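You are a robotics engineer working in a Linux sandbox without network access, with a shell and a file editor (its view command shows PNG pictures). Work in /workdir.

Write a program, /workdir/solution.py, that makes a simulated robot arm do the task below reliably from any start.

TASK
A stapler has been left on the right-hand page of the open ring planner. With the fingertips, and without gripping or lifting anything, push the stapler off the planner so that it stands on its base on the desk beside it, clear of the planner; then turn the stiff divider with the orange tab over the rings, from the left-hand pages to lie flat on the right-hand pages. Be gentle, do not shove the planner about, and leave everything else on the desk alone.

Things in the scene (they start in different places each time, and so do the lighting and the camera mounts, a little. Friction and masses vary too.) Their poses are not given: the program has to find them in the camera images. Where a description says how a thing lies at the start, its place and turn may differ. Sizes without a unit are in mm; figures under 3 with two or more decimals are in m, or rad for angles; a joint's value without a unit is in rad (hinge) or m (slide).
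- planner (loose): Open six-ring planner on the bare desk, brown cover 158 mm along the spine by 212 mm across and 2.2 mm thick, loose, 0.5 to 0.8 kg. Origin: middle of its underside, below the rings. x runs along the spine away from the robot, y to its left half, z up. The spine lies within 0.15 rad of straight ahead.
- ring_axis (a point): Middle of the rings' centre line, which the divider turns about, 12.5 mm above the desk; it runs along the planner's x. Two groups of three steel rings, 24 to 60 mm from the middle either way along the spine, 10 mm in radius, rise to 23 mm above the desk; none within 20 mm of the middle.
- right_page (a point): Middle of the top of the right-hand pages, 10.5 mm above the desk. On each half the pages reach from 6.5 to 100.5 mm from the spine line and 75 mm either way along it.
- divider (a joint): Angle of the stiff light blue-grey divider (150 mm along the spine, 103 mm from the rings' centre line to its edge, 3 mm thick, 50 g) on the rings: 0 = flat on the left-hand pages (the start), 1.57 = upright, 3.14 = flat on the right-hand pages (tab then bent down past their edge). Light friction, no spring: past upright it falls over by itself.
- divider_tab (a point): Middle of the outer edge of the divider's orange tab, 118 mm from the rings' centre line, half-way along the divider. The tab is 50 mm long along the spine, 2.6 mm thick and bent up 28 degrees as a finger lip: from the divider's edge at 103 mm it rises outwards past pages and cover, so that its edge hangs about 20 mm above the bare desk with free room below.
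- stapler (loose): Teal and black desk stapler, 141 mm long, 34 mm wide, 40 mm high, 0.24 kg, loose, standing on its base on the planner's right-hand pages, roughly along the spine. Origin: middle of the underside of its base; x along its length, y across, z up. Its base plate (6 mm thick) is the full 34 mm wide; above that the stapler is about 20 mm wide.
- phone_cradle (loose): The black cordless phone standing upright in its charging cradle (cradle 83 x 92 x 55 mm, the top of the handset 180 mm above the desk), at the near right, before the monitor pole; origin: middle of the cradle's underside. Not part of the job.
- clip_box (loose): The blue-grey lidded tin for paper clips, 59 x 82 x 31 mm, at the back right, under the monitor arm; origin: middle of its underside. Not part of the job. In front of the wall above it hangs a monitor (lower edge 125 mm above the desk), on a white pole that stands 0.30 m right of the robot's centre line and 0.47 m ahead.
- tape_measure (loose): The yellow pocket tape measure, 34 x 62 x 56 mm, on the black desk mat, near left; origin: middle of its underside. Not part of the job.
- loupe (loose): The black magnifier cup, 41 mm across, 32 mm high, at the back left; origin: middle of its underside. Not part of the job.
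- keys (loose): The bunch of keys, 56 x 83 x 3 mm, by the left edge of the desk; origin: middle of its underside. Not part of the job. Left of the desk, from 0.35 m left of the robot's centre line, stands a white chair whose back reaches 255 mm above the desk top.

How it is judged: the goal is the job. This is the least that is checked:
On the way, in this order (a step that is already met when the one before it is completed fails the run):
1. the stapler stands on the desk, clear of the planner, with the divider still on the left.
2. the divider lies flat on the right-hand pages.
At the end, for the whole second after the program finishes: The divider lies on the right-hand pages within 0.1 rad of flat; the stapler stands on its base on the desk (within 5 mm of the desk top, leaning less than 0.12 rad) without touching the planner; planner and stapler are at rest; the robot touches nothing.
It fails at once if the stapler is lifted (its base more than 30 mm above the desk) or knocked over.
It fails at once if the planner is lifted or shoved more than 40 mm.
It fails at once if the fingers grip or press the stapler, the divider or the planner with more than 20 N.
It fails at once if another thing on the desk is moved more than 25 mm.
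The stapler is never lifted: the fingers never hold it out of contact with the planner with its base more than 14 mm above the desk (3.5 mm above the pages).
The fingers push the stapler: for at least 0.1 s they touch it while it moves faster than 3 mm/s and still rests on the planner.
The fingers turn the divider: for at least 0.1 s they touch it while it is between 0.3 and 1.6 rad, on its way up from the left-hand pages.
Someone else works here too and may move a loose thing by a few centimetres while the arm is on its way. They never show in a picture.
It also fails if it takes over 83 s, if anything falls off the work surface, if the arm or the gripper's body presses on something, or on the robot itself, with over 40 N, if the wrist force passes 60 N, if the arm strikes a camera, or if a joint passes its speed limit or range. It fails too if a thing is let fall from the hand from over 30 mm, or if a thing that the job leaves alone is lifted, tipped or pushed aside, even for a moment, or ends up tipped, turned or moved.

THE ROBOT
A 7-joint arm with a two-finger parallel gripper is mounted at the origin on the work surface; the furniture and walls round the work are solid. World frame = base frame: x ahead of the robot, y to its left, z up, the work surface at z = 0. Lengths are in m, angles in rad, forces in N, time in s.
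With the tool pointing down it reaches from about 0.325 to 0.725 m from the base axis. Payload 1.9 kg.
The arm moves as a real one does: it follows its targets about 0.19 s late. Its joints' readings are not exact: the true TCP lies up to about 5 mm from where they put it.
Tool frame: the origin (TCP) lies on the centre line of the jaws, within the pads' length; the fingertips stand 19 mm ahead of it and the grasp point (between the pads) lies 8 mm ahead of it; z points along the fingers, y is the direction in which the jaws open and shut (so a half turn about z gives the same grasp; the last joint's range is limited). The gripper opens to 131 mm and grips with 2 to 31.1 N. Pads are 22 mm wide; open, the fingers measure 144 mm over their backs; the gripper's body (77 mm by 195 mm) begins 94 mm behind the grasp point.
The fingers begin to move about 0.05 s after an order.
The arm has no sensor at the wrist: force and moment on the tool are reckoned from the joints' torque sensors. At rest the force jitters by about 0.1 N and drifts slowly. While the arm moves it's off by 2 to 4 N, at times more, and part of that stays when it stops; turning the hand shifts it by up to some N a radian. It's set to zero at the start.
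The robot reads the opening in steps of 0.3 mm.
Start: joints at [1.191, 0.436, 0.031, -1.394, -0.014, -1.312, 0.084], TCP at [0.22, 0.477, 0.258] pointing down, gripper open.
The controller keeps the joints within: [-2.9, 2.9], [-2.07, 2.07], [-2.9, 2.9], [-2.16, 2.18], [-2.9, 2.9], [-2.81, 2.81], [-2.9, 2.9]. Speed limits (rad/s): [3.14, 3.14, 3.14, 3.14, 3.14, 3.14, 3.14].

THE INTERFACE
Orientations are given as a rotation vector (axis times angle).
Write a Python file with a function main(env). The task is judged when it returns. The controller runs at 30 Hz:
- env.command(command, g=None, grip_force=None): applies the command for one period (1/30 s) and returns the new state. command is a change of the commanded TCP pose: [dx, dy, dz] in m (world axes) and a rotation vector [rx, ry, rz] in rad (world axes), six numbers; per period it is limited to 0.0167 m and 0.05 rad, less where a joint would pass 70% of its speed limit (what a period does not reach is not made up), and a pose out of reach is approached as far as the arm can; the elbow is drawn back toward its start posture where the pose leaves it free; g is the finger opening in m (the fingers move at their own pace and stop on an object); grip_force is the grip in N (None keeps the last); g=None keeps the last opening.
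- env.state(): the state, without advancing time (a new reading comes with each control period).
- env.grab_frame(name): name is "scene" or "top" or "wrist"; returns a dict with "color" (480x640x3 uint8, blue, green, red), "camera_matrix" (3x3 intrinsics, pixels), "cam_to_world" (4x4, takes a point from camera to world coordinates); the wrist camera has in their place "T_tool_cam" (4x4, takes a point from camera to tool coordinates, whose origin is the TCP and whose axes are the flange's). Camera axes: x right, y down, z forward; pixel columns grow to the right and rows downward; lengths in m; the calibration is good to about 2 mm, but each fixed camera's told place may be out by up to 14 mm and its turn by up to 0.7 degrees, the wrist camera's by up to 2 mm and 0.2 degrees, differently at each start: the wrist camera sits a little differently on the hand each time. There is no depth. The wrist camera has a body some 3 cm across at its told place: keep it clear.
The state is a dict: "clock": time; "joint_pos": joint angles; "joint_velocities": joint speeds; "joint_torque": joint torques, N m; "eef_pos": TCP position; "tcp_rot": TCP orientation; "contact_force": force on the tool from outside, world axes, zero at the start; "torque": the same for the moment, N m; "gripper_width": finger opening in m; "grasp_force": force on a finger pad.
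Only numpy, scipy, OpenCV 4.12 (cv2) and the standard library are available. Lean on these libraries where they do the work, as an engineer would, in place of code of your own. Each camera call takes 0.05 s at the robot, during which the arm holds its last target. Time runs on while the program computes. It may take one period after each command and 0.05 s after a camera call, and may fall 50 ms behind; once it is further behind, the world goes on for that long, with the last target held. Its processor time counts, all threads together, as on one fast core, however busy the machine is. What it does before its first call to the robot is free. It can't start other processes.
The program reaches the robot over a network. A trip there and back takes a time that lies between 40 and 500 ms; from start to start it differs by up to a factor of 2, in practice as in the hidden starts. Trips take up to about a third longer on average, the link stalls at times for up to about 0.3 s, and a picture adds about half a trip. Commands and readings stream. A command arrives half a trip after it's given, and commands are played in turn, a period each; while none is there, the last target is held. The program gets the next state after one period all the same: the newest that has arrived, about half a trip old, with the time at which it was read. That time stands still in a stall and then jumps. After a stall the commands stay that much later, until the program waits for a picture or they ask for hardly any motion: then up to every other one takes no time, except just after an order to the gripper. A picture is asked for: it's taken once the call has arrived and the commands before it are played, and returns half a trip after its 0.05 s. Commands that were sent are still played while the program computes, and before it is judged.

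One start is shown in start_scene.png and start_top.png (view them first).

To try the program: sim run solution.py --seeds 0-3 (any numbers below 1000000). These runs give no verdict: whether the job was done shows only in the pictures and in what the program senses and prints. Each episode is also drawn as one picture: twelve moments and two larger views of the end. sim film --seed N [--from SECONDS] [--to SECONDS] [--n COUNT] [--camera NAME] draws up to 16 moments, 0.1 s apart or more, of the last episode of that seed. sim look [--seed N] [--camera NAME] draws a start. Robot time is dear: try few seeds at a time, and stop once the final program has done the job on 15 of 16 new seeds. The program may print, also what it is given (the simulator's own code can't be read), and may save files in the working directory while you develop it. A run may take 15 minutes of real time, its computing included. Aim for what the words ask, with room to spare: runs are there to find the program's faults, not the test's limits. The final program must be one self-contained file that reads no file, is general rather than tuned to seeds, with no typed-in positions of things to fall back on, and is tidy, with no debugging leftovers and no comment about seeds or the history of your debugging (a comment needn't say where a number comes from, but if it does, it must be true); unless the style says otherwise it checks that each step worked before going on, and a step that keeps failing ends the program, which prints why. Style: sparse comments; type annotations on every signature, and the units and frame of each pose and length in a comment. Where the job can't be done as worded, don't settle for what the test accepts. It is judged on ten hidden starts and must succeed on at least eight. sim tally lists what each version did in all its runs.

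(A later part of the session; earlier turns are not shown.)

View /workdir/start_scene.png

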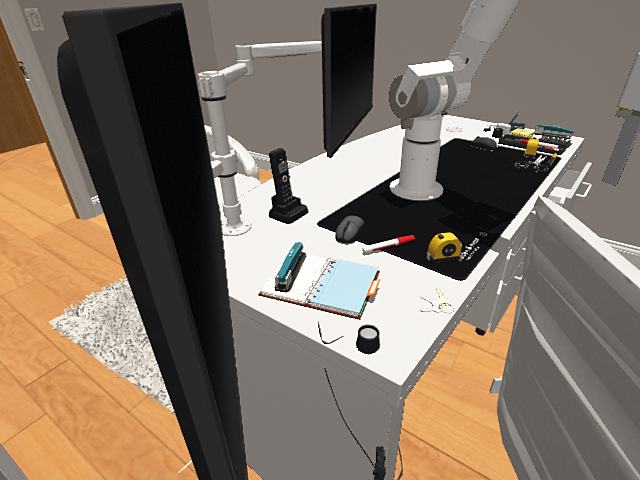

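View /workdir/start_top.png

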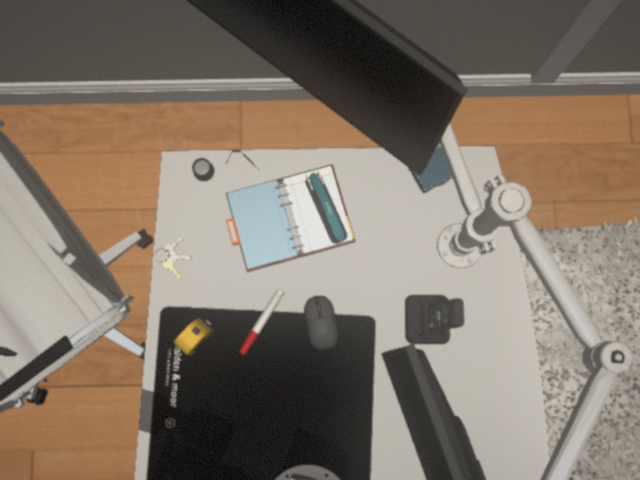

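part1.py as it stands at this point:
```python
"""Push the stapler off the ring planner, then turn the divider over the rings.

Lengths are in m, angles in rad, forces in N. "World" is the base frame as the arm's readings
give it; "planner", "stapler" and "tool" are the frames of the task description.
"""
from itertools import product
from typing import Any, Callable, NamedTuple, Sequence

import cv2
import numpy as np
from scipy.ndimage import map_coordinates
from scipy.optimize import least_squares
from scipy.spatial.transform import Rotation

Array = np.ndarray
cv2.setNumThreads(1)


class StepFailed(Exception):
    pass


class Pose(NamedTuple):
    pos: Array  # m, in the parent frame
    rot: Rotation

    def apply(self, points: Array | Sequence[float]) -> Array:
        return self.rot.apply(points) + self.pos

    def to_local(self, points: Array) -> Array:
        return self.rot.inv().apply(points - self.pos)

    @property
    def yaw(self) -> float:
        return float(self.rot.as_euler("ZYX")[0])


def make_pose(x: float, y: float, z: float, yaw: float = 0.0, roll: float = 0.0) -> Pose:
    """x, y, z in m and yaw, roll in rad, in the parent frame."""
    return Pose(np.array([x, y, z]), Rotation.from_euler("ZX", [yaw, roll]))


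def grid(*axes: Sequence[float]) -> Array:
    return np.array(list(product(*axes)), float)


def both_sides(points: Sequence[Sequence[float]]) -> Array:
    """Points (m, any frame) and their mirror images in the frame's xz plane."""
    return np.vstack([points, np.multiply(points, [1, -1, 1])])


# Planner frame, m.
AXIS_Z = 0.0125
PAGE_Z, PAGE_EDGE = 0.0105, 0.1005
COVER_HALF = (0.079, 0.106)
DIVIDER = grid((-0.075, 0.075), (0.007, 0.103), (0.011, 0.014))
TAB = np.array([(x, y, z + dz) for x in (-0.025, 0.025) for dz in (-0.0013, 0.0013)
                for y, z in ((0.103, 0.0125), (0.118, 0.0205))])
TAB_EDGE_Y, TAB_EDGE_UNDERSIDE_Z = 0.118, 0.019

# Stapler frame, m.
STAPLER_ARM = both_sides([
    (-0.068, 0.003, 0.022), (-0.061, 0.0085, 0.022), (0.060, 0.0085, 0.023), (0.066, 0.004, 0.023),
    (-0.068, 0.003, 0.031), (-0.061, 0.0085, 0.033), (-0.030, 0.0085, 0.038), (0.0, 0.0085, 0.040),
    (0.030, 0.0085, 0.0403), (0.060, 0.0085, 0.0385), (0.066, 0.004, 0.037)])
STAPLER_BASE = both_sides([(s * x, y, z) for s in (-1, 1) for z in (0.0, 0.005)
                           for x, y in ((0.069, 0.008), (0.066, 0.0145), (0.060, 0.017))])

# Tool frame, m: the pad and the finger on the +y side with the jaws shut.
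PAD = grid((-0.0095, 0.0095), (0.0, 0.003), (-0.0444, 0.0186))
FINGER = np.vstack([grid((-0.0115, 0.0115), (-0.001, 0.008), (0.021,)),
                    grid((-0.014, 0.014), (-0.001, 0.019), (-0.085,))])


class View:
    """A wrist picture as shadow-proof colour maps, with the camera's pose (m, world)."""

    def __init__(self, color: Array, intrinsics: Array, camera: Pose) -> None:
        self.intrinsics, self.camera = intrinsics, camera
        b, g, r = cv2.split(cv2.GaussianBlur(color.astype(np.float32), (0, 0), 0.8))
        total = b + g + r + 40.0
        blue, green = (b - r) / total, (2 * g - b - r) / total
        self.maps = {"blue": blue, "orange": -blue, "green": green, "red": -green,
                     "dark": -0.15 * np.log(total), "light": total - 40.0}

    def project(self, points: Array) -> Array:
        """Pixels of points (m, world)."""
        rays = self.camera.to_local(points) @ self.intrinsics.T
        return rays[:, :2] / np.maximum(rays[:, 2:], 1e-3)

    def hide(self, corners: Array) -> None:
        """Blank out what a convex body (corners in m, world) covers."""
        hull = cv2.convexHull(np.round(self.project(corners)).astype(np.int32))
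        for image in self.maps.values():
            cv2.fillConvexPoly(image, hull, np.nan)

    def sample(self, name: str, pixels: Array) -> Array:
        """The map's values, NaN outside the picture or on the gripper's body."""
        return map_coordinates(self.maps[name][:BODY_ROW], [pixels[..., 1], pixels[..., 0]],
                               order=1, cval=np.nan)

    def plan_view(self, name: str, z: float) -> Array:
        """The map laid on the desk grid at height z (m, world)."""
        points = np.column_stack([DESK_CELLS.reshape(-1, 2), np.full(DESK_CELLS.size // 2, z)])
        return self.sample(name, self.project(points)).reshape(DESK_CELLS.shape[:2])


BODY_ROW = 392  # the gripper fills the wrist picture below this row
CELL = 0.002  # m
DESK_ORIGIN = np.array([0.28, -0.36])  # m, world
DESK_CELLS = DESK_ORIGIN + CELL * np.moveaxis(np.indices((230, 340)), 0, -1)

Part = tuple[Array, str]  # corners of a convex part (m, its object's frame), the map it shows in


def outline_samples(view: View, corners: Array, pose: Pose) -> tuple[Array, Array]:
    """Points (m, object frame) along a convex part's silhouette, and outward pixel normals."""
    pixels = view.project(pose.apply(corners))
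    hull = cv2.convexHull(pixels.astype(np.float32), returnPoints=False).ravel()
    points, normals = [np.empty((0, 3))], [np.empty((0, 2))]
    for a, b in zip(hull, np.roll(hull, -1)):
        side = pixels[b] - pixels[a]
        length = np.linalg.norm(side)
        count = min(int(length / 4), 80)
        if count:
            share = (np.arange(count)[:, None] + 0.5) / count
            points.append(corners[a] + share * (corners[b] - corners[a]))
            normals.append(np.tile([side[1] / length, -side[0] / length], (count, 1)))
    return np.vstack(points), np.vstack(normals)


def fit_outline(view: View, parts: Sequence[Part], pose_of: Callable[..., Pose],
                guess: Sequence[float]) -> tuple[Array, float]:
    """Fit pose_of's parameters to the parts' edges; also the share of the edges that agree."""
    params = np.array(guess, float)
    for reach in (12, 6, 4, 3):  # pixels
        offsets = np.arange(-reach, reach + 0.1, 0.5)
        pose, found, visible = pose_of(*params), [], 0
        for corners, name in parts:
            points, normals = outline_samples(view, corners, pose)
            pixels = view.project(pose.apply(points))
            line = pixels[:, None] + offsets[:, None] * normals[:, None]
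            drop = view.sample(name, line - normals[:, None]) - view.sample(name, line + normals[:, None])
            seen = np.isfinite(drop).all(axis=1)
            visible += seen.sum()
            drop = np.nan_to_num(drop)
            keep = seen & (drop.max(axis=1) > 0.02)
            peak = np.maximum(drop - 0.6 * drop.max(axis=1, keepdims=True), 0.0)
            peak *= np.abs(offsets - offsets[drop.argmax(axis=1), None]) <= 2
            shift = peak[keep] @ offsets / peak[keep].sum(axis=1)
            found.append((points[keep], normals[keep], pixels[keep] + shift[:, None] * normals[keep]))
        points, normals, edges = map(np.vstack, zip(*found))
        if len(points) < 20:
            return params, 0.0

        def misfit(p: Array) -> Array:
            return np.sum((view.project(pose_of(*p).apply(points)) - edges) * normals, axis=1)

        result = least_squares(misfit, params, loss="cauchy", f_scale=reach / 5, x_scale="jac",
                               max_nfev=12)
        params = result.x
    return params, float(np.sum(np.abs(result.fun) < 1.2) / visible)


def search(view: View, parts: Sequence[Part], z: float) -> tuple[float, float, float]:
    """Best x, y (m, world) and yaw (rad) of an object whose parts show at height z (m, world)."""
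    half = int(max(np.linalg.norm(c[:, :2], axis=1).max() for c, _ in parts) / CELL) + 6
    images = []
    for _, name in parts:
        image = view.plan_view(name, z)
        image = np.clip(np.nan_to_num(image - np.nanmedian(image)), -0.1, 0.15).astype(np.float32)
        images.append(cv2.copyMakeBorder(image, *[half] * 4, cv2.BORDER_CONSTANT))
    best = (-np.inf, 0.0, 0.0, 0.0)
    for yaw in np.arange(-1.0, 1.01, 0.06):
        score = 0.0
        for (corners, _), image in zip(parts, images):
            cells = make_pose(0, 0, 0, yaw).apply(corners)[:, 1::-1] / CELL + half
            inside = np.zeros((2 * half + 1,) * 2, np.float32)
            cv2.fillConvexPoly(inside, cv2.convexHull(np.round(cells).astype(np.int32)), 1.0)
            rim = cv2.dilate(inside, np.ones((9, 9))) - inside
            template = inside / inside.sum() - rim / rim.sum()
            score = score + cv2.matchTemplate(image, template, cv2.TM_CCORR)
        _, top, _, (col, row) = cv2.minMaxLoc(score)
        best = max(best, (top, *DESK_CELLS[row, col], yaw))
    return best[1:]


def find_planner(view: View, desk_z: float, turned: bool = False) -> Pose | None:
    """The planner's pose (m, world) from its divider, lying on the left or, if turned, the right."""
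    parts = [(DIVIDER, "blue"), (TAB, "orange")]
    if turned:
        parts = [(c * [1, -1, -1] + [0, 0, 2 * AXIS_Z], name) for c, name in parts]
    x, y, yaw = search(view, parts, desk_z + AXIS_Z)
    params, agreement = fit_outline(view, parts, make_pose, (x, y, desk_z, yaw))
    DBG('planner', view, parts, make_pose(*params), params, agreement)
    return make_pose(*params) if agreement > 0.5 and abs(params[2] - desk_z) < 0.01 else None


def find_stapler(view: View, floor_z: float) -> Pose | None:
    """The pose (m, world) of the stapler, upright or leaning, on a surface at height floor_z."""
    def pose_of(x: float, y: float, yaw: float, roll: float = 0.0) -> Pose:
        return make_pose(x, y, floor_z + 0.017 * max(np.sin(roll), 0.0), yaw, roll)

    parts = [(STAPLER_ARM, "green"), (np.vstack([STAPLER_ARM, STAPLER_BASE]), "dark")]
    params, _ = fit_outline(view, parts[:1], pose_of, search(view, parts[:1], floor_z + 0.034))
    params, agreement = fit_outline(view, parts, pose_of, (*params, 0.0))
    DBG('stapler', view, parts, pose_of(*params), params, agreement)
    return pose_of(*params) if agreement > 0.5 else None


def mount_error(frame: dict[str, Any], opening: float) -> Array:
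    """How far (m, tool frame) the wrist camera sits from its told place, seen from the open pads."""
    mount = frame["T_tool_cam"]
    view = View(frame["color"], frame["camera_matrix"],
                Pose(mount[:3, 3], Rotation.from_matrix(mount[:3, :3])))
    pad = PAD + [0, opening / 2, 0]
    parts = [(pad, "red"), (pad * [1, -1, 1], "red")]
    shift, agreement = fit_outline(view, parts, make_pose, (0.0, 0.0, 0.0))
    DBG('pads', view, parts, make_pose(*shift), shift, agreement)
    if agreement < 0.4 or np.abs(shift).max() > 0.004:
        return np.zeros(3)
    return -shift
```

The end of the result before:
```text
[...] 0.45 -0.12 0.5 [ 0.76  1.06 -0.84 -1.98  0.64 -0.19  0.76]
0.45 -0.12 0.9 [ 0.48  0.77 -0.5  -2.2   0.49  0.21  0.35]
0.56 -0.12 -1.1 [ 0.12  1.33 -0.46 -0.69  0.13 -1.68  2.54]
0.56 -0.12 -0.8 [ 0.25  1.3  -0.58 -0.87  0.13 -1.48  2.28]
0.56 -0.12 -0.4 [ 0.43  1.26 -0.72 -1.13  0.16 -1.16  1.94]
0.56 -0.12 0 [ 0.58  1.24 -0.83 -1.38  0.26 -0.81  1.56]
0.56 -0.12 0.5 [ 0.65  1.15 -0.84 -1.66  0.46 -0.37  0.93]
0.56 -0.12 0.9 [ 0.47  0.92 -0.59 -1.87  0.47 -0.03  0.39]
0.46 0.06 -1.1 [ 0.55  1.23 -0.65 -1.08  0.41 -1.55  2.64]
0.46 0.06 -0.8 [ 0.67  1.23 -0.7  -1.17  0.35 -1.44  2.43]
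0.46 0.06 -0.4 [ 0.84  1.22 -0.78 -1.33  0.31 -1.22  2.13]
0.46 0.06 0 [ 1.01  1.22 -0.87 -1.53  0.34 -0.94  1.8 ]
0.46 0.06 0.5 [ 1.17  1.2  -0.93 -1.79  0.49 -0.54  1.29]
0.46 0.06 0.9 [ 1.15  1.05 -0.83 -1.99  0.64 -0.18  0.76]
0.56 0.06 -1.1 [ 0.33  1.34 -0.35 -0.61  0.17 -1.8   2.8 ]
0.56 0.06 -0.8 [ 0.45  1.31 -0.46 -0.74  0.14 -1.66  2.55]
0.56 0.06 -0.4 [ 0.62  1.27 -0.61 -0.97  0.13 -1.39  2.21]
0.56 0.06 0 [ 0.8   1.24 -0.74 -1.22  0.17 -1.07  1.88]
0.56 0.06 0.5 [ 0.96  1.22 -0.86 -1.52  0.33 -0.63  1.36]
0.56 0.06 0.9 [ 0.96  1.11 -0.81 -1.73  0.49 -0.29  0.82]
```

```bash
cd /workdir; python3 - <<'E'
s=open('part1.py').read()
s=s.replace("import Rotation\n","import Rotation, Slerp\n")
a=s.index('def search');b=s.index('def find_stapler')
s=s[:a]+'''def search(view: View, parts: Sequence[Part], z: float,
           near: Pose | None = None) -> tuple[float, float, float]:
    """Best x, y (m, world) and yaw (rad) of an object whose parts show at height z (m, world)."""
    half = int(max(np.linalg.norm(c[:, :2], axis=1).max() for c, _ in parts) / CELL) + 6
    images = []
    for _, name in parts:
        image = view.plan_view(name, z)
        image = np.clip(np.nan_to_num(image - np.nanmedian(image)), -0.1, 0.15).astype(np.float32)
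        images.append(cv2.copyMakeBorder(image, *[half] * 4, cv2.BORDER_CONSTANT))
    yaws, allowed = np.arange(-1.2, 1.21, 0.06), None
    if near is not None:
        yaws = near.yaw + np.arange(-0.42, 0.43, 0.06)
        allowed = (np.linalg.norm(DESK_CELLS - near.pos[:2], axis=2) < 0.07).astype(np.uint8)
    best = (-np.inf, 0.0, 0.0, 0.0)
    for yaw in yaws:
        score = 0.0
        for (corners, _), image in zip(parts, images):
            cells = make_pose(0, 0, 0, yaw).apply(corners)[:, 1::-1] / CELL + half
            inside = np.zeros((2 * half + 1,) * 2, np.float32)
            cv2.fillConvexPoly(inside, cv2.convexHull(np.round(cells).astype(np.int32)), 1.0)
            rim = cv2.dilate(inside, np.ones((9, 9))) - inside
            template = inside / inside.sum() - rim / rim.sum()
            score = score + cv2.matchTemplate(image, template, cv2.TM_CCORR)
        _, top, _, (col, row) = cv2.minMaxLoc(score, allowed)
        best = max(best, (top, *DESK_CELLS[row, col], yaw))
    return best[1:]


def find_planner(view: View, near: Pose | None, turned: bool = False) -> Pose | None:
    """The planner's pose (m, world) from its divider, flat on the left or, if turned, the right."""
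    parts = [(DIVIDER, "blue"), (TAB, "orange")]
    if turned:
        parts = [(turn_over(corners), name) for corners, name in parts]
    desk_z, tolerance = (0.0, 0.010) if near is None else (near.pos[2], 0.004)
    x, y, yaw = search(view, parts, desk_z + AXIS_Z, near)
    params, agreement = fit_outline(view, parts, make_pose, (x, y, desk_z, yaw))
    DBG('planner', view, parts, make_pose(*params), params, agreement)
    return make_pose(*params) if agreement > 0.5 and abs(params[2] - desk_z) < tolerance else None


'''+s[b:]
s=s.replace('''def find_planner(''','''def turn_over(points: Array) -> Array:
    """Where points of the divider (m, planner frame) come to lie once it is turned."""
    return points * [1, -1, -1] + [0, 0, 2 * AXIS_Z]


def find_planner(''')
open('part1.py','w').write(s)
E
cat > part2.py <<'E'


# Fixed furniture, m, world.
POLE_FOOT, POLE_FOOT_RADIUS = np.array([0.474, -0.290]), 0.044
MONITOR_CORNER, MONITOR_NORMAL = np.array([0.579, -0.197]), np.array([-0.785, 0.620])
CHAIR_CORNER, CHAIR_TOP = np.array([0.46, 0.35]), 0.255

# Tool frame, m.
TIP_Z, TIP_HALF_WIDTH, TIP_THICKNESS, FULL_OPENING = 0.019, 0.0105, 0.0065, 0.131
HAND = np.vstack([grid((-0.0385, 0.0385), (-0.0975, 0.0975), (-0.086, -0.170)),  # body
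                  grid((0.085,), (-0.025, 0.010), (-0.140, -0.180)),  # camera
                  grid((-0.06, 0.06), (-0.06, 0.06), (-0.28, -0.36))])  # wrist


def monitor_gap(points: Array) -> Array:
    """Distance (m) of points (m, world) in front of the monitor's screen."""
    return (points[..., :2] - MONITOR_CORNER) @ MONITOR_NORMAL


def chair_gap(points: Array) -> Array:
    """Distance (m) of points (m, world) beside or above the chair's back, which runs off aslant."""
    beside = CHAIR_CORNER[1] + np.maximum(points[..., 0] - CHAIR_CORNER[0], 0) - points[..., 1]
    return np.maximum(beside, points[..., 2] - CHAIR_TOP)


def hand_pose(at: Array, point: Sequence[float], yaw: float, lean: float, across: bool) -> Pose:
    """The TCP pose (m, world) that puts `point` (m, tool frame) at `at` (m, world).

    The hand leans (rad) to the left of the heading yaw (rad). Its jaws open across the heading
    with the camera ahead, or else along it with the camera on the right.
    """
    spin = 0.0 if across else -np.pi / 2
    rot = Rotation.from_euler("ZXZ", [yaw, -lean, spin]) * Rotation.from_euler("X", np.pi)
    return Pose(at - rot.apply(point), rot)


def shifted(pose: Pose, offset: Array | Sequence[float]) -> Pose:
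    """The pose moved by offset (m, world)."""
    return Pose(pose.pos + offset, pose.rot)


class Arm:
    """Smooth moves of the TCP, and wrist pictures taken at rest."""

    def __init__(self, env: Any) -> None:
        self.env = env
        self.state = env.state()
        self.target = self.measured()
        self.mount_shift = mount_error(env.grab_frame("wrist"), self.state["gripper_width"])

    def measured(self) -> Pose:
        """The TCP pose (m, world) as last read."""
        return Pose(np.array(self.state["eef_pos"]), Rotation.from_rotvec(self.state["tcp_rot"]))

    def follow(self, poses: Sequence[Pose], speed: float, opening: float | None = None,
               force_limit: float = np.inf) -> bool:
        """Pass through poses (m, world) at speed (m/s); False if force_limit (N) cut that short."""
        poses = [self.target, *poses]
        places = np.array([p.pos for p in poses])
        turns = Rotation.concatenate([p.rot for p in poses])
        spans = np.maximum(np.linalg.norm(np.diff(places, axis=0), axis=1) / speed,
                           (turns[1:] * turns[:-1].inv()).magnitude() / min(0.9, 12 * speed))
        knots = np.concatenate([[0.0], np.cumsum(spans + 1e-4)])
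        pace = np.convolve(np.ones(int(knots[-1] * 30) + 1), np.hanning(14)[1:-1])
        times = np.minimum(np.cumsum(pace) / pace.sum(), 1.0) * knots[-1]
        path = np.column_stack([np.interp(times, knots, axis) for axis in places.T])
        rest_force = np.array(self.state["contact_force"])
        for pos, rot in zip(path, Slerp(knots, turns)(times)):
            step = np.concatenate([pos - self.target.pos, (rot * self.target.rot.inv()).as_rotvec()])
            self.state = self.env.command(step, g=opening)
            self.target = Pose(pos, rot)
            if np.linalg.norm(self.state["contact_force"] - rest_force) > force_limit:
                return False
        return True

    def settle(self) -> None:
        """Wait until the arm rests, and take its pose as the target if it has not got there."""
        last = self.state
        for period in range(150):
            self.state = self.env.command(np.zeros(6))
            if self.state["clock"] - last["clock"] < 0.1:
                continue
            still = (np.abs(self.state["joint_pos"] - last["joint_pos"]).max() < 0.001
                     and abs(self.state["gripper_width"] - last["gripper_width"]) < 0.001)
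            last = self.state
            if still and self.gap_to(self.target) < 0.001:
                return
            if still and period > 40:
                self.target = self.measured()
                return
        raise StepFailed("the arm does not come to rest")

    def gap_to(self, pose: Pose) -> float:
        """How far (m) the hand is from pose (m, world), counting a turn at 0.1 m per rad."""
        now = self.measured()
        return np.linalg.norm(now.pos - pose.pos) + 0.1 * (now.rot * pose.rot.inv()).magnitude()

    def move(self, poses: Sequence[Pose], speed: float, opening: float | None = None) -> None:
        """Go through free space along poses (m, world) at speed (m/s), and stop at the last."""
        for _ in range(3):
            if not self.follow(poses, speed, opening, force_limit=15.0):
                raise StepFailed("the hand ran into something")
            self.settle()
            poses = poses[-1:]
            if self.gap_to(poses[0]) < 0.0015:
                return
        raise StepFailed("a hand pose is out of reach")

    def look(self) -> View:
        frame = self.env.grab_frame("wrist")
        self.state = self.env.state()
        tool, mount = self.measured(), frame["T_tool_cam"]
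        camera = Pose(tool.apply(mount[:3, 3] + self.mount_shift),
                      tool.rot * Rotation.from_matrix(mount[:3, :3]))
        view = View(frame["color"], frame["camera_matrix"], camera)
        finger = FINGER + [0, self.state["gripper_width"] / 2, 0]
        view.hide(tool.apply(finger))
        view.hide(tool.apply(finger * [1, -1, 1]))
        return view

    def locate(self, what: str, find: Callable[[View], Pose | None]) -> tuple[Pose, View]:
        """A thing's pose (m, world), and the picture that showed it."""
        for _ in range(3):
            view = self.look()
            pose = find(view)
            if pose is not None:
                return pose, view
        raise StepFailed(f"cannot make out {what}")


PUSH_LEAN, PUSH_OPENING = 0.60, 0.085  # rad, m
PUSH_POINT = (TIP_HALF_WIDTH, 0.0, TIP_Z)  # m, tool frame: between the tips' leading corners
PUSH_Z = PAGE_Z + 0.0155  # m, planner frame: the tips pass over the pages and the base plate
PUSH_SIDE = 0.009  # m, stapler frame: y of the side that the tips meet
FOOTPRINT = np.vstack([grid(np.linspace(-0.066, 0.066, 13), (-0.017, 0.017)),
                       grid((-0.0705, 0.0705), (-0.009, 0.009))])  # m, stapler frame


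def place(points: Array, poses: Array) -> Array:
    """Plane points (m) carried by each of the poses (x, y in m, yaw in rad) to their frame."""
    spots = (poses[..., :1] + 1j * poses[..., 1:2]
             + np.exp(1j * poses[..., 2:]) * (points[:, 0] + 1j * points[:, 1]))
    return np.stack([spots.real, spots.imag], axis=-1)


def planner_gap(poses: Array) -> Array:
    """Gap (m) from stapler poses (m, rad; planner frame) to the cover and to where the tab lands."""
    spots = np.abs(place(FOOTPRINT, poses))
    gaps = []
    for half in (COVER_HALF, (0.025, TAB_EDGE_Y + 0.001)):
        beyond = spots - half
        gaps.append(np.linalg.norm(np.maximum(beyond, 0), axis=-1) + np.minimum(beyond.max(-1), 0))
    return np.minimum(*gaps).min(axis=-1)


def relative(thing: Pose, planner: Pose) -> Array:
    """x, y (m) and yaw (rad) of a thing in the planner frame."""
    return np.array([*planner.to_local(thing.pos)[:2], thing.yaw - planner.yaw])


def free_room(view: View, planner: Pose, stapler: Pose) -> Array:
    """Distance (m) from each desk cell to the nearest thing but the planner and the stapler."""
    view.hide(planner.apply(grid((-0.083, 0.083), (-0.11, 0.125), (0.0, 0.014))))
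    view.hide(stapler.apply(grid((-0.075, 0.075), (-0.021, 0.021), (0.0, 0.044))))
    light, blue = (view.plan_view(name, planner.pos[2]) for name in ("light", "blue"))
    reach = np.linalg.norm(DESK_CELLS - planner.apply([0, -0.14, 0])[:2], axis=2)
    around = np.isfinite(light) & (reach < 0.12)
    bare = around & (light >= np.percentile(light[around], 70))
    shade, tint = light / np.median(light[bare]), blue - np.median(blue[bare])
    taken = (shade < 0.42) | (np.abs(tint) > 0.06)
    taken = cv2.morphologyEx(taken.astype(np.uint8), cv2.MORPH_OPEN, np.ones((3, 3)))
    room = (cv2.distanceTransform(1 - taken, cv2.DIST_L2, cv2.DIST_MASK_PRECISE) - 0.5) * CELL
    DBGROOM(light, taken)
    return np.minimum(room, np.linalg.norm(DESK_CELLS - POLE_FOOT, axis=2) - POLE_FOOT_RADIUS)


def plan_push(planner: Pose, stapler: Pose, room: Array) -> Array:
    """The stapler's way off the planner: poses (x, y in m, yaw in rad) in the planner frame.

    Two fingertips on its side steer it. It crosses the pages' edge aslant where there is room,
    so that one end comes down first; crossing it square, it would tip far towards its side.
    """
    x0, y0, yaw0 = relative(stapler, planner)
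    turns = np.arange(-0.6, 0.61, 0.1)
    ends = np.arange(min(y0 - 0.004, -0.126), -0.215, -0.004)
    end_y, mid_yaw, end_yaw, slip = grid(ends, turns, turns, np.linspace(-0.3, 0.3, 5)).T[..., None]
    on_pages = y0 > -PAGE_EDGE + 0.01
    mid_y = np.full_like(end_y, -PAGE_EDGE) if on_pages else (y0 + end_y) / 2
    share = np.linspace(0, 1, 6)
    y = np.hstack([y0 + share * (mid_y - y0), mid_y + share[1:] * (end_y - mid_y)])
    yaw = np.hstack([yaw0 + share * (mid_yaw - yaw0), mid_yaw + share[1:] * (end_yaw - mid_yaw)])
    drift = -np.diff(y) * np.tan((yaw[:, 1:] + yaw[:, :-1]) / 2 + slip)
    x = x0 + np.hstack([np.zeros_like(end_y), np.cumsum(drift, axis=1)])
    ways = np.stack([x, y, yaw], axis=-1)

    # Both tips must keep advancing, and the wrist stay in its range.
    steerable = (np.abs(np.diff(yaw)) * 0.06 <= -np.diff(y)).all(axis=1)
    heading = planner.yaw + yaw
    steerable &= ((heading > min(-0.75, stapler.yaw - 0.1))
                  & (heading < max(0.55, stapler.yaw + 0.1))).all(axis=1)
    ways, slip = ways[steerable], slip[steerable, 0]
    beside = planner_gap(ways[:, -1])
    useful = (beside > 0.003) & (beside < 0.025)
    ways, slip, beside = ways[useful], slip[useful], beside[useful]

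    origin = np.array([*planner.pos[:2], planner.yaw])
    world = np.dstack([place(ways.reshape(-1, 3), origin).reshape(len(ways), -1, 2),
                       ways[..., 2] + planner.yaw])[:, 2::2]
    cells = (place(FOOTPRINT, world) - DESK_ORIGIN) / CELL
    things = map_coordinates(room, np.moveaxis(cells, -1, 0), order=1).min(axis=(1, 2))
    hand = hand_pose(np.array([0, PUSH_SIDE, 0]), PUSH_POINT, 0.0, PUSH_LEAN, False).apply(HAND[:12])
    monitor = monitor_gap(place(hand, world)).min(axis=(1, 2))

    cost = (np.exp((0.008 - things) / 0.005) + np.exp((0.006 - beside) / 0.004)
            + np.exp((0.008 - monitor) / 0.005) + 0.5 * slip ** 2
            + 0.2 * np.abs(np.diff(ways[..., 2])).sum(axis=1) + 2 * (y0 - ways[:, -1, 1]))
    if on_pages:
        cost += 3 * np.maximum(0.25 - np.abs(ways[:, 5, 2]), 0)
    cost[(things < 0.002) | (monitor < 0.004)] = np.inf
    if not np.isfinite(cost).any():
        raise StepFailed("there is no room for the stapler beside the planner")
    best = np.argmin(cost)
    DBGPLAN(world[best], ways[best], slip[best], things[best], beside[best], monitor[best], cost[best])
    return ways[best]


def pushing_pose(planner: Pose, stapler: Array, back: float = 0.0, up: float = 0.0) -> Pose:
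    """The TCP pose (m, world) at a stapler pose (m, rad; planner frame), or back and up (m) from it."""
    at = [*place(np.array([[0, PUSH_SIDE + back]]), stapler)[0], PUSH_Z + up]
    return hand_pose(planner.apply(at), PUSH_POINT, planner.yaw + stapler[2], PUSH_LEAN, False)


def survey(arm: Arm) -> Pose:
    """Cross over the chair to above the desk's middle; the planner's pose (m, world)."""
    start = arm.target
    arm.follow([Pose(np.array([*start.pos[:2], CHAIR_TOP + 0.07]), start.rot),
                hand_pose(np.array([0.38, 0.24, CHAIR_TOP + 0.07]), (0, 0, 0), 0.5, 0.0, True)], 0.25)
    arm.move([hand_pose(np.array([0.47, 0.02, 0.24]), (0, 0, 0), 0.0, 0.0, True)], 0.25, opening=0.0)
    return arm.locate("the planner", lambda view: find_planner(view, None))[0]


def inspect(arm: Arm, planner: Pose, floor: float, via: Sequence[Pose] = ()) -> tuple[Pose, Pose, View]:
    """Look at planner and stapler from the left: their poses (m, world) and the picture.

    floor (m, planner frame) is the height that the stapler should be standing at.
    """
    for _ in range(3):
        lookout = hand_pose(planner.apply([0, 0.08, 0.11]), (0, 0, 0), planner.yaw, PUSH_LEAN, False)
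        arm.move([*via, lookout], 0.2, PUSH_OPENING)
        expected, via = planner, ()
        planner, view = arm.locate("the planner", lambda v: find_planner(v, expected))
        if np.linalg.norm(planner.pos - expected.pos) > 0.015:
            continue
        stapler = find_stapler(view, planner.pos[2] + floor)
        if stapler is not None:
            return planner, stapler, view
    raise StepFailed("cannot make out the stapler standing on its base")


def is_clear(planner: Pose, stapler: Pose) -> bool:
    """Whether the stapler stands upright beside the planner (poses in m, world), out of the tab's way."""
    roll = stapler.rot.as_euler("ZYX")[2]
    DBGV('clear', relative(stapler, planner), planner_gap(relative(stapler, planner)), roll)
    return planner_gap(relative(stapler, planner)) > 0.002 and abs(roll) < 0.2


def clear_stapler(arm: Arm, planner: Pose) -> Pose:
    """Push the stapler off the planner; the planner's pose (m, world) afterwards."""
    floor, via = PAGE_Z, []
    for _ in range(5):
        planner, stapler, view = inspect(arm, planner, floor, via)
        if is_clear(planner, stapler):
            return planner
        way = plan_push(planner, stapler, free_room(view, planner, stapler))
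        via = [pushing_pose(planner, way[0], back=0.025, up=0.045)]
        arm.move([*via, pushing_pose(planner, way[0], back=0.012, up=0.03)], 0.12)
        again = find_stapler(arm.look(), planner.pos[2] + floor)
        if again is None or np.abs((relative(again, planner) - way[0]) * [1, 1, 0.07]).max() > 0.005:
            continue
        arm.move([pushing_pose(planner, way[0], back=0.009)], 0.05)
        DBGV('push')
        if arm.follow([pushing_pose(planner, pose) for pose in way], 0.02, force_limit=10.0):
            arm.settle()
        DBGV('pushed')
        arm.look()
        left = planner.rot.apply([0, 1, 0])
        backed = shifted(arm.target, 0.018 * left + [0, 0, 0.002])
        arm.follow([backed], 0.03)
        floor, via = 0.0, [shifted(backed, 0.02 * left + [0, 0, 0.04])]
    raise StepFailed("the stapler does not come clear of the planner")


LIFT_POINT = (0.0, -FULL_OPENING / 2, TIP_Z)  # m, tool frame: the end of the lower finger's pad
LIFT_FLOOR = 0.0055  # m, planner frame: the fingertip's least height, which clears the keys


def lifting_pose(planner: Pose, y: float, z: float, lean: float) -> Pose:
    """The TCP pose (m, world) with the lower pad's end at y, z (m, planner frame), leaning (rad)."""
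    return hand_pose(planner.apply([0, y, z]), LIFT_POINT, planner.yaw, lean, True)


def plan_turn(planner: Pose, final_angle: float) -> list[Pose]:
    """TCP poses (m, world): beside the tab, under it, then round the rings to final_angle (rad)."""
    for lean in np.arange(0.76, 0.49, -0.04):
        z = LIFT_FLOOR + TIP_THICKNESS * np.sin(lean)
        y = TAB_EDGE_Y + 0.001 - (TAB_EDGE_UNDERSIDE_Z - z) * np.tan(lean)
        poses = [lifting_pose(planner, y + 0.018, z, lean)]
        if chair_gap(poses[0].apply(HAND)).min() > 0.015:
            break
    start, radius = np.arctan2(z - AXIS_Z, y), np.hypot(z - AXIS_Z, y)
    for angle in np.linspace(start, final_angle, 25):
        r = np.interp(angle, (0.25, 1.2), (radius, 0.098))
        pose = lifting_pose(planner, r * np.cos(angle), AXIS_Z + r * np.sin(angle),
                            lean + np.interp(angle, (0.0, 2.0), (0.0, 0.42)))
        upper_finger = FINGER + [0, FULL_OPENING / 2, 0]
        if monitor_gap(pose.apply(np.vstack([HAND, upper_finger]))).min() < 0.005:
            break
        poses.append(pose)
    DBGV('turn', lean, angle, min(chair_gap(p.apply(HAND)).min() for p in poses))
    return poses


def turn_divider(arm: Arm, planner: Pose) -> None:
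    """Lift the divider by its tab and lead it past upright, from where it falls by itself."""
    for attempt in range(3):
        for _ in range(3):
            beside = plan_turn(planner, 0.0)[0]
            arm.move([shifted(beside, [0, 0, 0.07]), shifted(beside, [0, 0, 0.035])], 0.15, FULL_OPENING)
            expected = planner
            planner, _ = arm.locate("the divider", lambda view: find_planner(view, expected))
            if np.linalg.norm(planner.pos - expected.pos) < 0.008:
                break
        beside, under, *arc = plan_turn(planner, 2.0 + 0.15 * attempt)
        arm.move([shifted(beside, [0, 0, 0.02]), beside], 0.05)
        DBGV('lift')
        arm.look()
        if not (arm.follow([under], 0.03, force_limit=10.0) and arm.follow(arc, 0.05, force_limit=10.0)):
            print("The divider resists.")
        arm.settle()
        DBGV('lifted')
        arm.look()
        lookout = hand_pose(planner.apply([-0.05, 0.04, 0.20]), (0, 0, 0), planner.yaw, 0.3, True)
        arm.move([shifted(arm.target, [0, 0, 0.03]), lookout], 0.15, opening=0.0)
        for _ in range(2):
            if find_planner(arm.look(), planner, turned=True) is not None:
                return
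    raise StepFailed("the divider does not come to lie on the right-hand pages")


def main(env: Any) -> None:
    try:
        arm = Arm(env)
        planner = clear_stapler(arm, survey(arm))
        turn_divider(arm, planner)
        print("Done: the stapler stands beside the planner and the divider is turned.")
    except StepFailed as failure:
        print(f"Stopped: {failure}.")
E
cat > devhead.py <<'E'
_D={'shots':[],'log':[],'frames':[],'plans':[],'marks':[],'env':None}
def _t(): return round(_D['env'].last['clock'],1) if _D['env'] else 0
def DBG(name,view,parts,pose,params,ag):
    print(' ',_t(),name,np.round(params,4),round(ag,2))
    _D['shots'].append((len(_D['frames'])-1,[view.project(pose.apply(c)) for c,_ in parts]))
def DBGROOM(light,taken): _D['plans'].append([light,taken])
def DBGPLAN(world,way,*r):
    print('  plan',way[0].round(3),way[5].round(3),way[-1].round(3),'slip,things,beside,mon,cost',np.round(r,3)); _D['plans'][-1].append(place(FOOTPRINT,world))
def DBGV(n,*a): print(' ',_t(),n,*[np.round(x,4) for x in a]); _D['marks'].append((n,_t()))
class _Env:
    def __init__(s,e): s.e=e; s.last=e.state()
    def state(s): s.last=s.e.state(); return s.last
    def command(s,*a,**k): s.last=s.e.command(*a,**k); _D['log'].append(s.last); return s.last
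    def grab_frame(s,n):
        f=s.e.grab_frame(n); _D['frames'].append(dict(f,s=s.state())); return f
_main=main
def main(env):
    import pickle,time
    np.set_printoptions(suppress=True,linewidth=200)
    _D['env']=_Env(env)
    try: _main(_D['env'])
    finally:
        Q=np.array([l['joint_pos'] for l in _D['log']]);print('  q',Q.min(0).round(2),Q.max(0).round(2))
        _D['env']=None; n=f'/workdir/d/r{int(time.time()*1000)%10**9}.pkl'; pickle.dump(_D,open(n,'wb')); print('  file',n)
E
cat > show.py <<'E'
import sys,pickle,cv2,numpy as np
D=pickle.load(open(sys.argv[1],'rb'))
im=[f['color'].copy() for f in D['frames']]
for i,ps in D['shots']:
    for p in ps: cv2.polylines(im[i],[(cv2.convexHull(p.astype(np.float32))*16).astype(np.int32)],True,(0,255,0),1,cv2.LINE_AA,4)
for i,f in zip(im,D['frames']): cv2.putText(i,'%.1f'%f['s']['clock'],(5,20),0,.7,(0,0,255),2)
im=im[1:]
for p in D['plans']:
    a=cv2.cvtColor(np.nan_to_num(p[0]/3,nan=255).astype(np.uint8),cv2.COLOR_GRAY2BGR);a[p[1]>0,2]=160
    a=cv2.resize(a,None,fx=2,fy=2)
    if len(p)>2:
        for f in p[2]: cv2.polylines(a,[cv2.convexHull(((f-[.28,-.36])/.001)[:,::-1].astype(np.int32))],True,(0,160,0))
    cv2.circle(a,(70,194),44,(255,0,0))
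    im.append(cv2.copyMakeBorder(a[::-1,::-1][:,40:].copy(),0,20,0,0,0))
while len(im)%3: im.append(im[0]*0)
cv2.imwrite('m.png',np.vstack([np.hstack(im[i:i+3]) for i in range(0,len(im),3)]))
if len(sys.argv)>2:
  M=D['marks']
  for (n,t),(n2,t2) in zip(M,M[1:]):
    if n in('push','lift'):
        L=[l for l in D['log'] if t<=l['clock']<=t2]
        for l in L[::8]: print(n,round(l['clock'],1),l['eef_pos'].round(3),(l['contact_force']-L[0]['contact_force']).round(1))
E
echo 'cat part1.py part2.py devhead.py > dev.py' > mk.sh; sh mk.sh; sim run dev.py --seeds 0
```

```text
seed 0: ran (9.89 s)
  peaks (forces smoothed over 0.04 s; joint_speed as a share of its limit): {'wrist_N': 1.32, 'joint_speed': 0.18}
  printed:
      0.2 pads [-0.0004 -0.0006 -0.    ] 0.76
    Stopped: the arm does not come to rest.
      q [ 0.19  0.27 -0.29 -1.58 -0.02 -1.48  0.04] [ 1.19  0.44  0.05 -1.27  0.11 -1.21  0.12]
      file /workdir/d/r223056917.pkl
seed 0 drawn, picture: /workdir/pics/film_3_0.png
1 run
```

```bash
cd /workdir; python3 -c "
import pickle,numpy as np
np.set_printoptions(suppress=True,linewidth=200,precision=4)
D=pickle.load(open('d/r223056917.pkl','rb'))
for l in D['log'][-160::6]: print(round(l['clock'],2),l['eef_pos'],l['joint_pos'],l['joint_velocities'].round(3))"
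```

```text
3.13 [0.4328 0.1198 0.2852] [ 0.5602  0.3063 -0.2658 -1.5319  0.0795 -1.2981  0.0652] [-0.448  0.144 -0.1   -0.069  0.075  0.201 -0.091]
3.33 [0.4502 0.0774 0.2686] [ 0.467   0.3407 -0.2823 -1.5384  0.0951 -1.2604  0.0482] [-0.475  0.194 -0.064 -0.     0.079  0.177 -0.078]
3.53 [0.4644 0.039  0.2531] [ 0.3791  0.3783 -0.289  -1.5355  0.1076 -1.2312  0.0369] [-0.344  0.144  0.007  0.027  0.037  0.105 -0.028]
3.73 [0.4705 0.0245 0.2478] [ 0.3372  0.3905 -0.28   -1.5327  0.1097 -1.2198  0.0364] [-0.104  0.001  0.086 -0.002  0.     0.027  0.023]
3.94 [0.4723 0.0231 0.2471] [ 0.3214  0.389  -0.2629 -1.5337  0.1029 -1.2171  0.0421] [-0.06  -0.022  0.081 -0.015 -0.037  0.004  0.031]
4.13 [0.4722 0.0225 0.2471] [ 0.3102  0.3843 -0.2481 -1.5376  0.0957 -1.2162  0.0477] [-0.054 -0.024  0.074 -0.02  -0.035  0.004  0.03 ]
4.33 [0.4722 0.0223 0.2471] [ 0.2996  0.3799 -0.2334 -1.5413  0.0888 -1.2155  0.0533] [-0.051 -0.023  0.071 -0.017 -0.033  0.004  0.025]
4.54 [0.4722 0.0222 0.2471] [ 0.2895  0.3757 -0.219  -1.5446  0.0823 -1.2149  0.0586] [-0.047 -0.021  0.066 -0.016 -0.03   0.003  0.025]
4.73 [0.4721 0.0221 0.2471] [ 0.2809  0.3722 -0.2067 -1.5476  0.0768 -1.2144  0.0631] [-0.045 -0.015  0.062 -0.015 -0.029  0.003  0.022]
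4.92 [0.4721 0.0221 0.2471] [ 0.2728  0.369  -0.1952 -1.5503  0.0717 -1.214   0.0672] [-0.042 -0.015  0.059 -0.012 -0.023  0.005  0.022]
5.13 [0.4721 0.0221 0.2471] [ 0.2645  0.3658 -0.1836 -1.553   0.0667 -1.2135  0.0714] [-0.039 -0.013  0.054 -0.014 -0.024  0.     0.019]
5.33 [0.4722 0.0221 0.2471] [ 0.2572  0.3631 -0.1732 -1.5555  0.0623 -1.2131  0.075 ] [-0.037 -0.016  0.048 -0.012 -0.019 -0.001  0.019]
5.53 [0.4721 0.0221 0.247 ] [ 0.2502  0.3604 -0.1634 -1.5578  0.0582 -1.2128  0.0784] [-0.035 -0.012  0.047 -0.013 -0.02   0.001  0.021]
5.74 [0.4721 0.0221 0.2471] [ 0.2436  0.3579 -0.1541 -1.56    0.0543 -1.2125  0.0817] [-0.031 -0.011  0.046 -0.011 -0.019  0.003  0.016]
5.93 [0.4721 0.0222 0.247 ] [ 0.2378  0.3558 -0.146  -1.5619  0.0511 -1.2123  0.0845] [-0.026 -0.01   0.041 -0.01  -0.013 -0.001  0.015]
6.12 [0.4722 0.0221 0.247 ] [ 0.2323  0.3539 -0.1385 -1.5637  0.0479 -1.212   0.087 ] [-0.025 -0.006  0.038 -0.011 -0.015  0.002  0.011]
6.33 [0.4722 0.0222 0.2471] [ 0.2269  0.3519 -0.1309 -1.5655  0.0448 -1.2118  0.0896] [-0.026 -0.011  0.036 -0.008 -0.013 -0.002  0.013]
6.53 [0.4721 0.0221 0.2471] [ 0.222   0.3502 -0.1242 -1.5671  0.0421 -1.2116  0.092 ] [-0.022 -0.009  0.033 -0.005 -0.013  0.003  0.011]
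6.73 [0.4722 0.0222 0.2471] [ 0.2174  0.3486 -0.1178 -1.5686  0.0397 -1.2114  0.094 ] [-0.02  -0.004  0.032 -0.007 -0.011  0.002  0.009]
6.94 [0.4722 0.0221 0.2471] [ 0.213   0.347  -0.1118 -1.57    0.0372 -1.2112  0.0961] [-0.023 -0.008  0.028 -0.008 -0.011  0.     0.008]
7.13 [0.4721 0.0222 0.247 ] [ 0.2092  0.3458 -0.1065 -1.5713  0.0352 -1.2111  0.0978] [-0.023 -0.004  0.025 -0.006 -0.012  0.002  0.011]
7.33 [0.4721 0.0221 0.2471] [ 0.2054  0.3444 -0.1014 -1.5726  0.0332 -1.211   0.0995] [-0.018 -0.009  0.025 -0.007 -0.008  0.001  0.008]
7.53 [0.4722 0.0221 0.2471] [ 0.202   0.3433 -0.0968 -1.5736  0.0314 -1.2108  0.1011] [-0.014 -0.007  0.025 -0.007 -0.009 -0.002  0.006]
7.73 [0.4721 0.0221 0.2471] [ 0.1987  0.3422 -0.0923 -1.5747  0.0297 -1.2108  0.1026] [-0.016 -0.005  0.024 -0.006 -0.008  0.001  0.007]
7.93 [0.4721 0.0221 0.2471] [ 0.1957  0.3412 -0.0882 -1.5757  0.0281 -1.2106  0.1039] [-0.016 -0.004  0.02  -0.005 -0.009  0.001  0.008]
8.14 [0.4721 0.0221 0.247 ] [ 0.1928  0.3403 -0.0843 -1.5766  0.0267 -1.2105  0.1052] [-0.013 -0.003  0.016 -0.003 -0.006  0.004  0.004]
8.33 [0.4721 0.0221 0.247 ] [ 0.1903  0.3395 -0.0809 -1.5774  0.0254 -1.2104  0.1063] [-0.012 -0.006  0.017 -0.003 -0.007  0.     0.003]
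```

```bash
cd /workdir; python3 - <<'E'
s=open('part2.py').read()
s=s.replace('''        last = self.state
        for period''','''        last, last_pose = self.state, self.measured()
        for period''')
s=s.replace('''(np.abs(self.state["joint_pos"] - last["joint_pos"]).max() < 0.001''','''(self.gap_to(last_pose) < 0.0005''')
s=s.replace('''            last = self.state
            if still and self''','''            last, last_pose = self.state, self.measured()
            if still and self''')
open('part2.py','w').write(s)
E
cat > go.sh <<'E'
sh mk.sh; sim run dev.py --seeds $1 | tee out.txt
E
sh go.sh 0; python3 show.py $(grep -o '/workdir/d/r.*pkl' out.txt|tail -1) f
```

View /workdir/m.png

```text
seed 0: ran (10.37 s, 0.13 s of it while the program computed)
  peaks (forces smoothed over 0.04 s; joint_speed as a share of its limit): {'wrist_N': 1.32, 'joint_speed': 0.36}
  printed:
      0.2 pads [-0.0004 -0.0006 -0.    ] 0.76
      6.2 planner [ 0.5292 -0.0305  0.     -0.299 ] 0.98
    Stopped: the hand ran into something.
      q [ 0.22  0.27 -0.4  -1.62 -0.17 -1.48  0.04] [ 1.19  0.97  0.05 -1.22  0.11 -1.04  2.1 ]
      file /workdir/d/r223099582.pkl
seed 0 drawn, picture: /workdir/pics/film_4_0.png
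1 run
```

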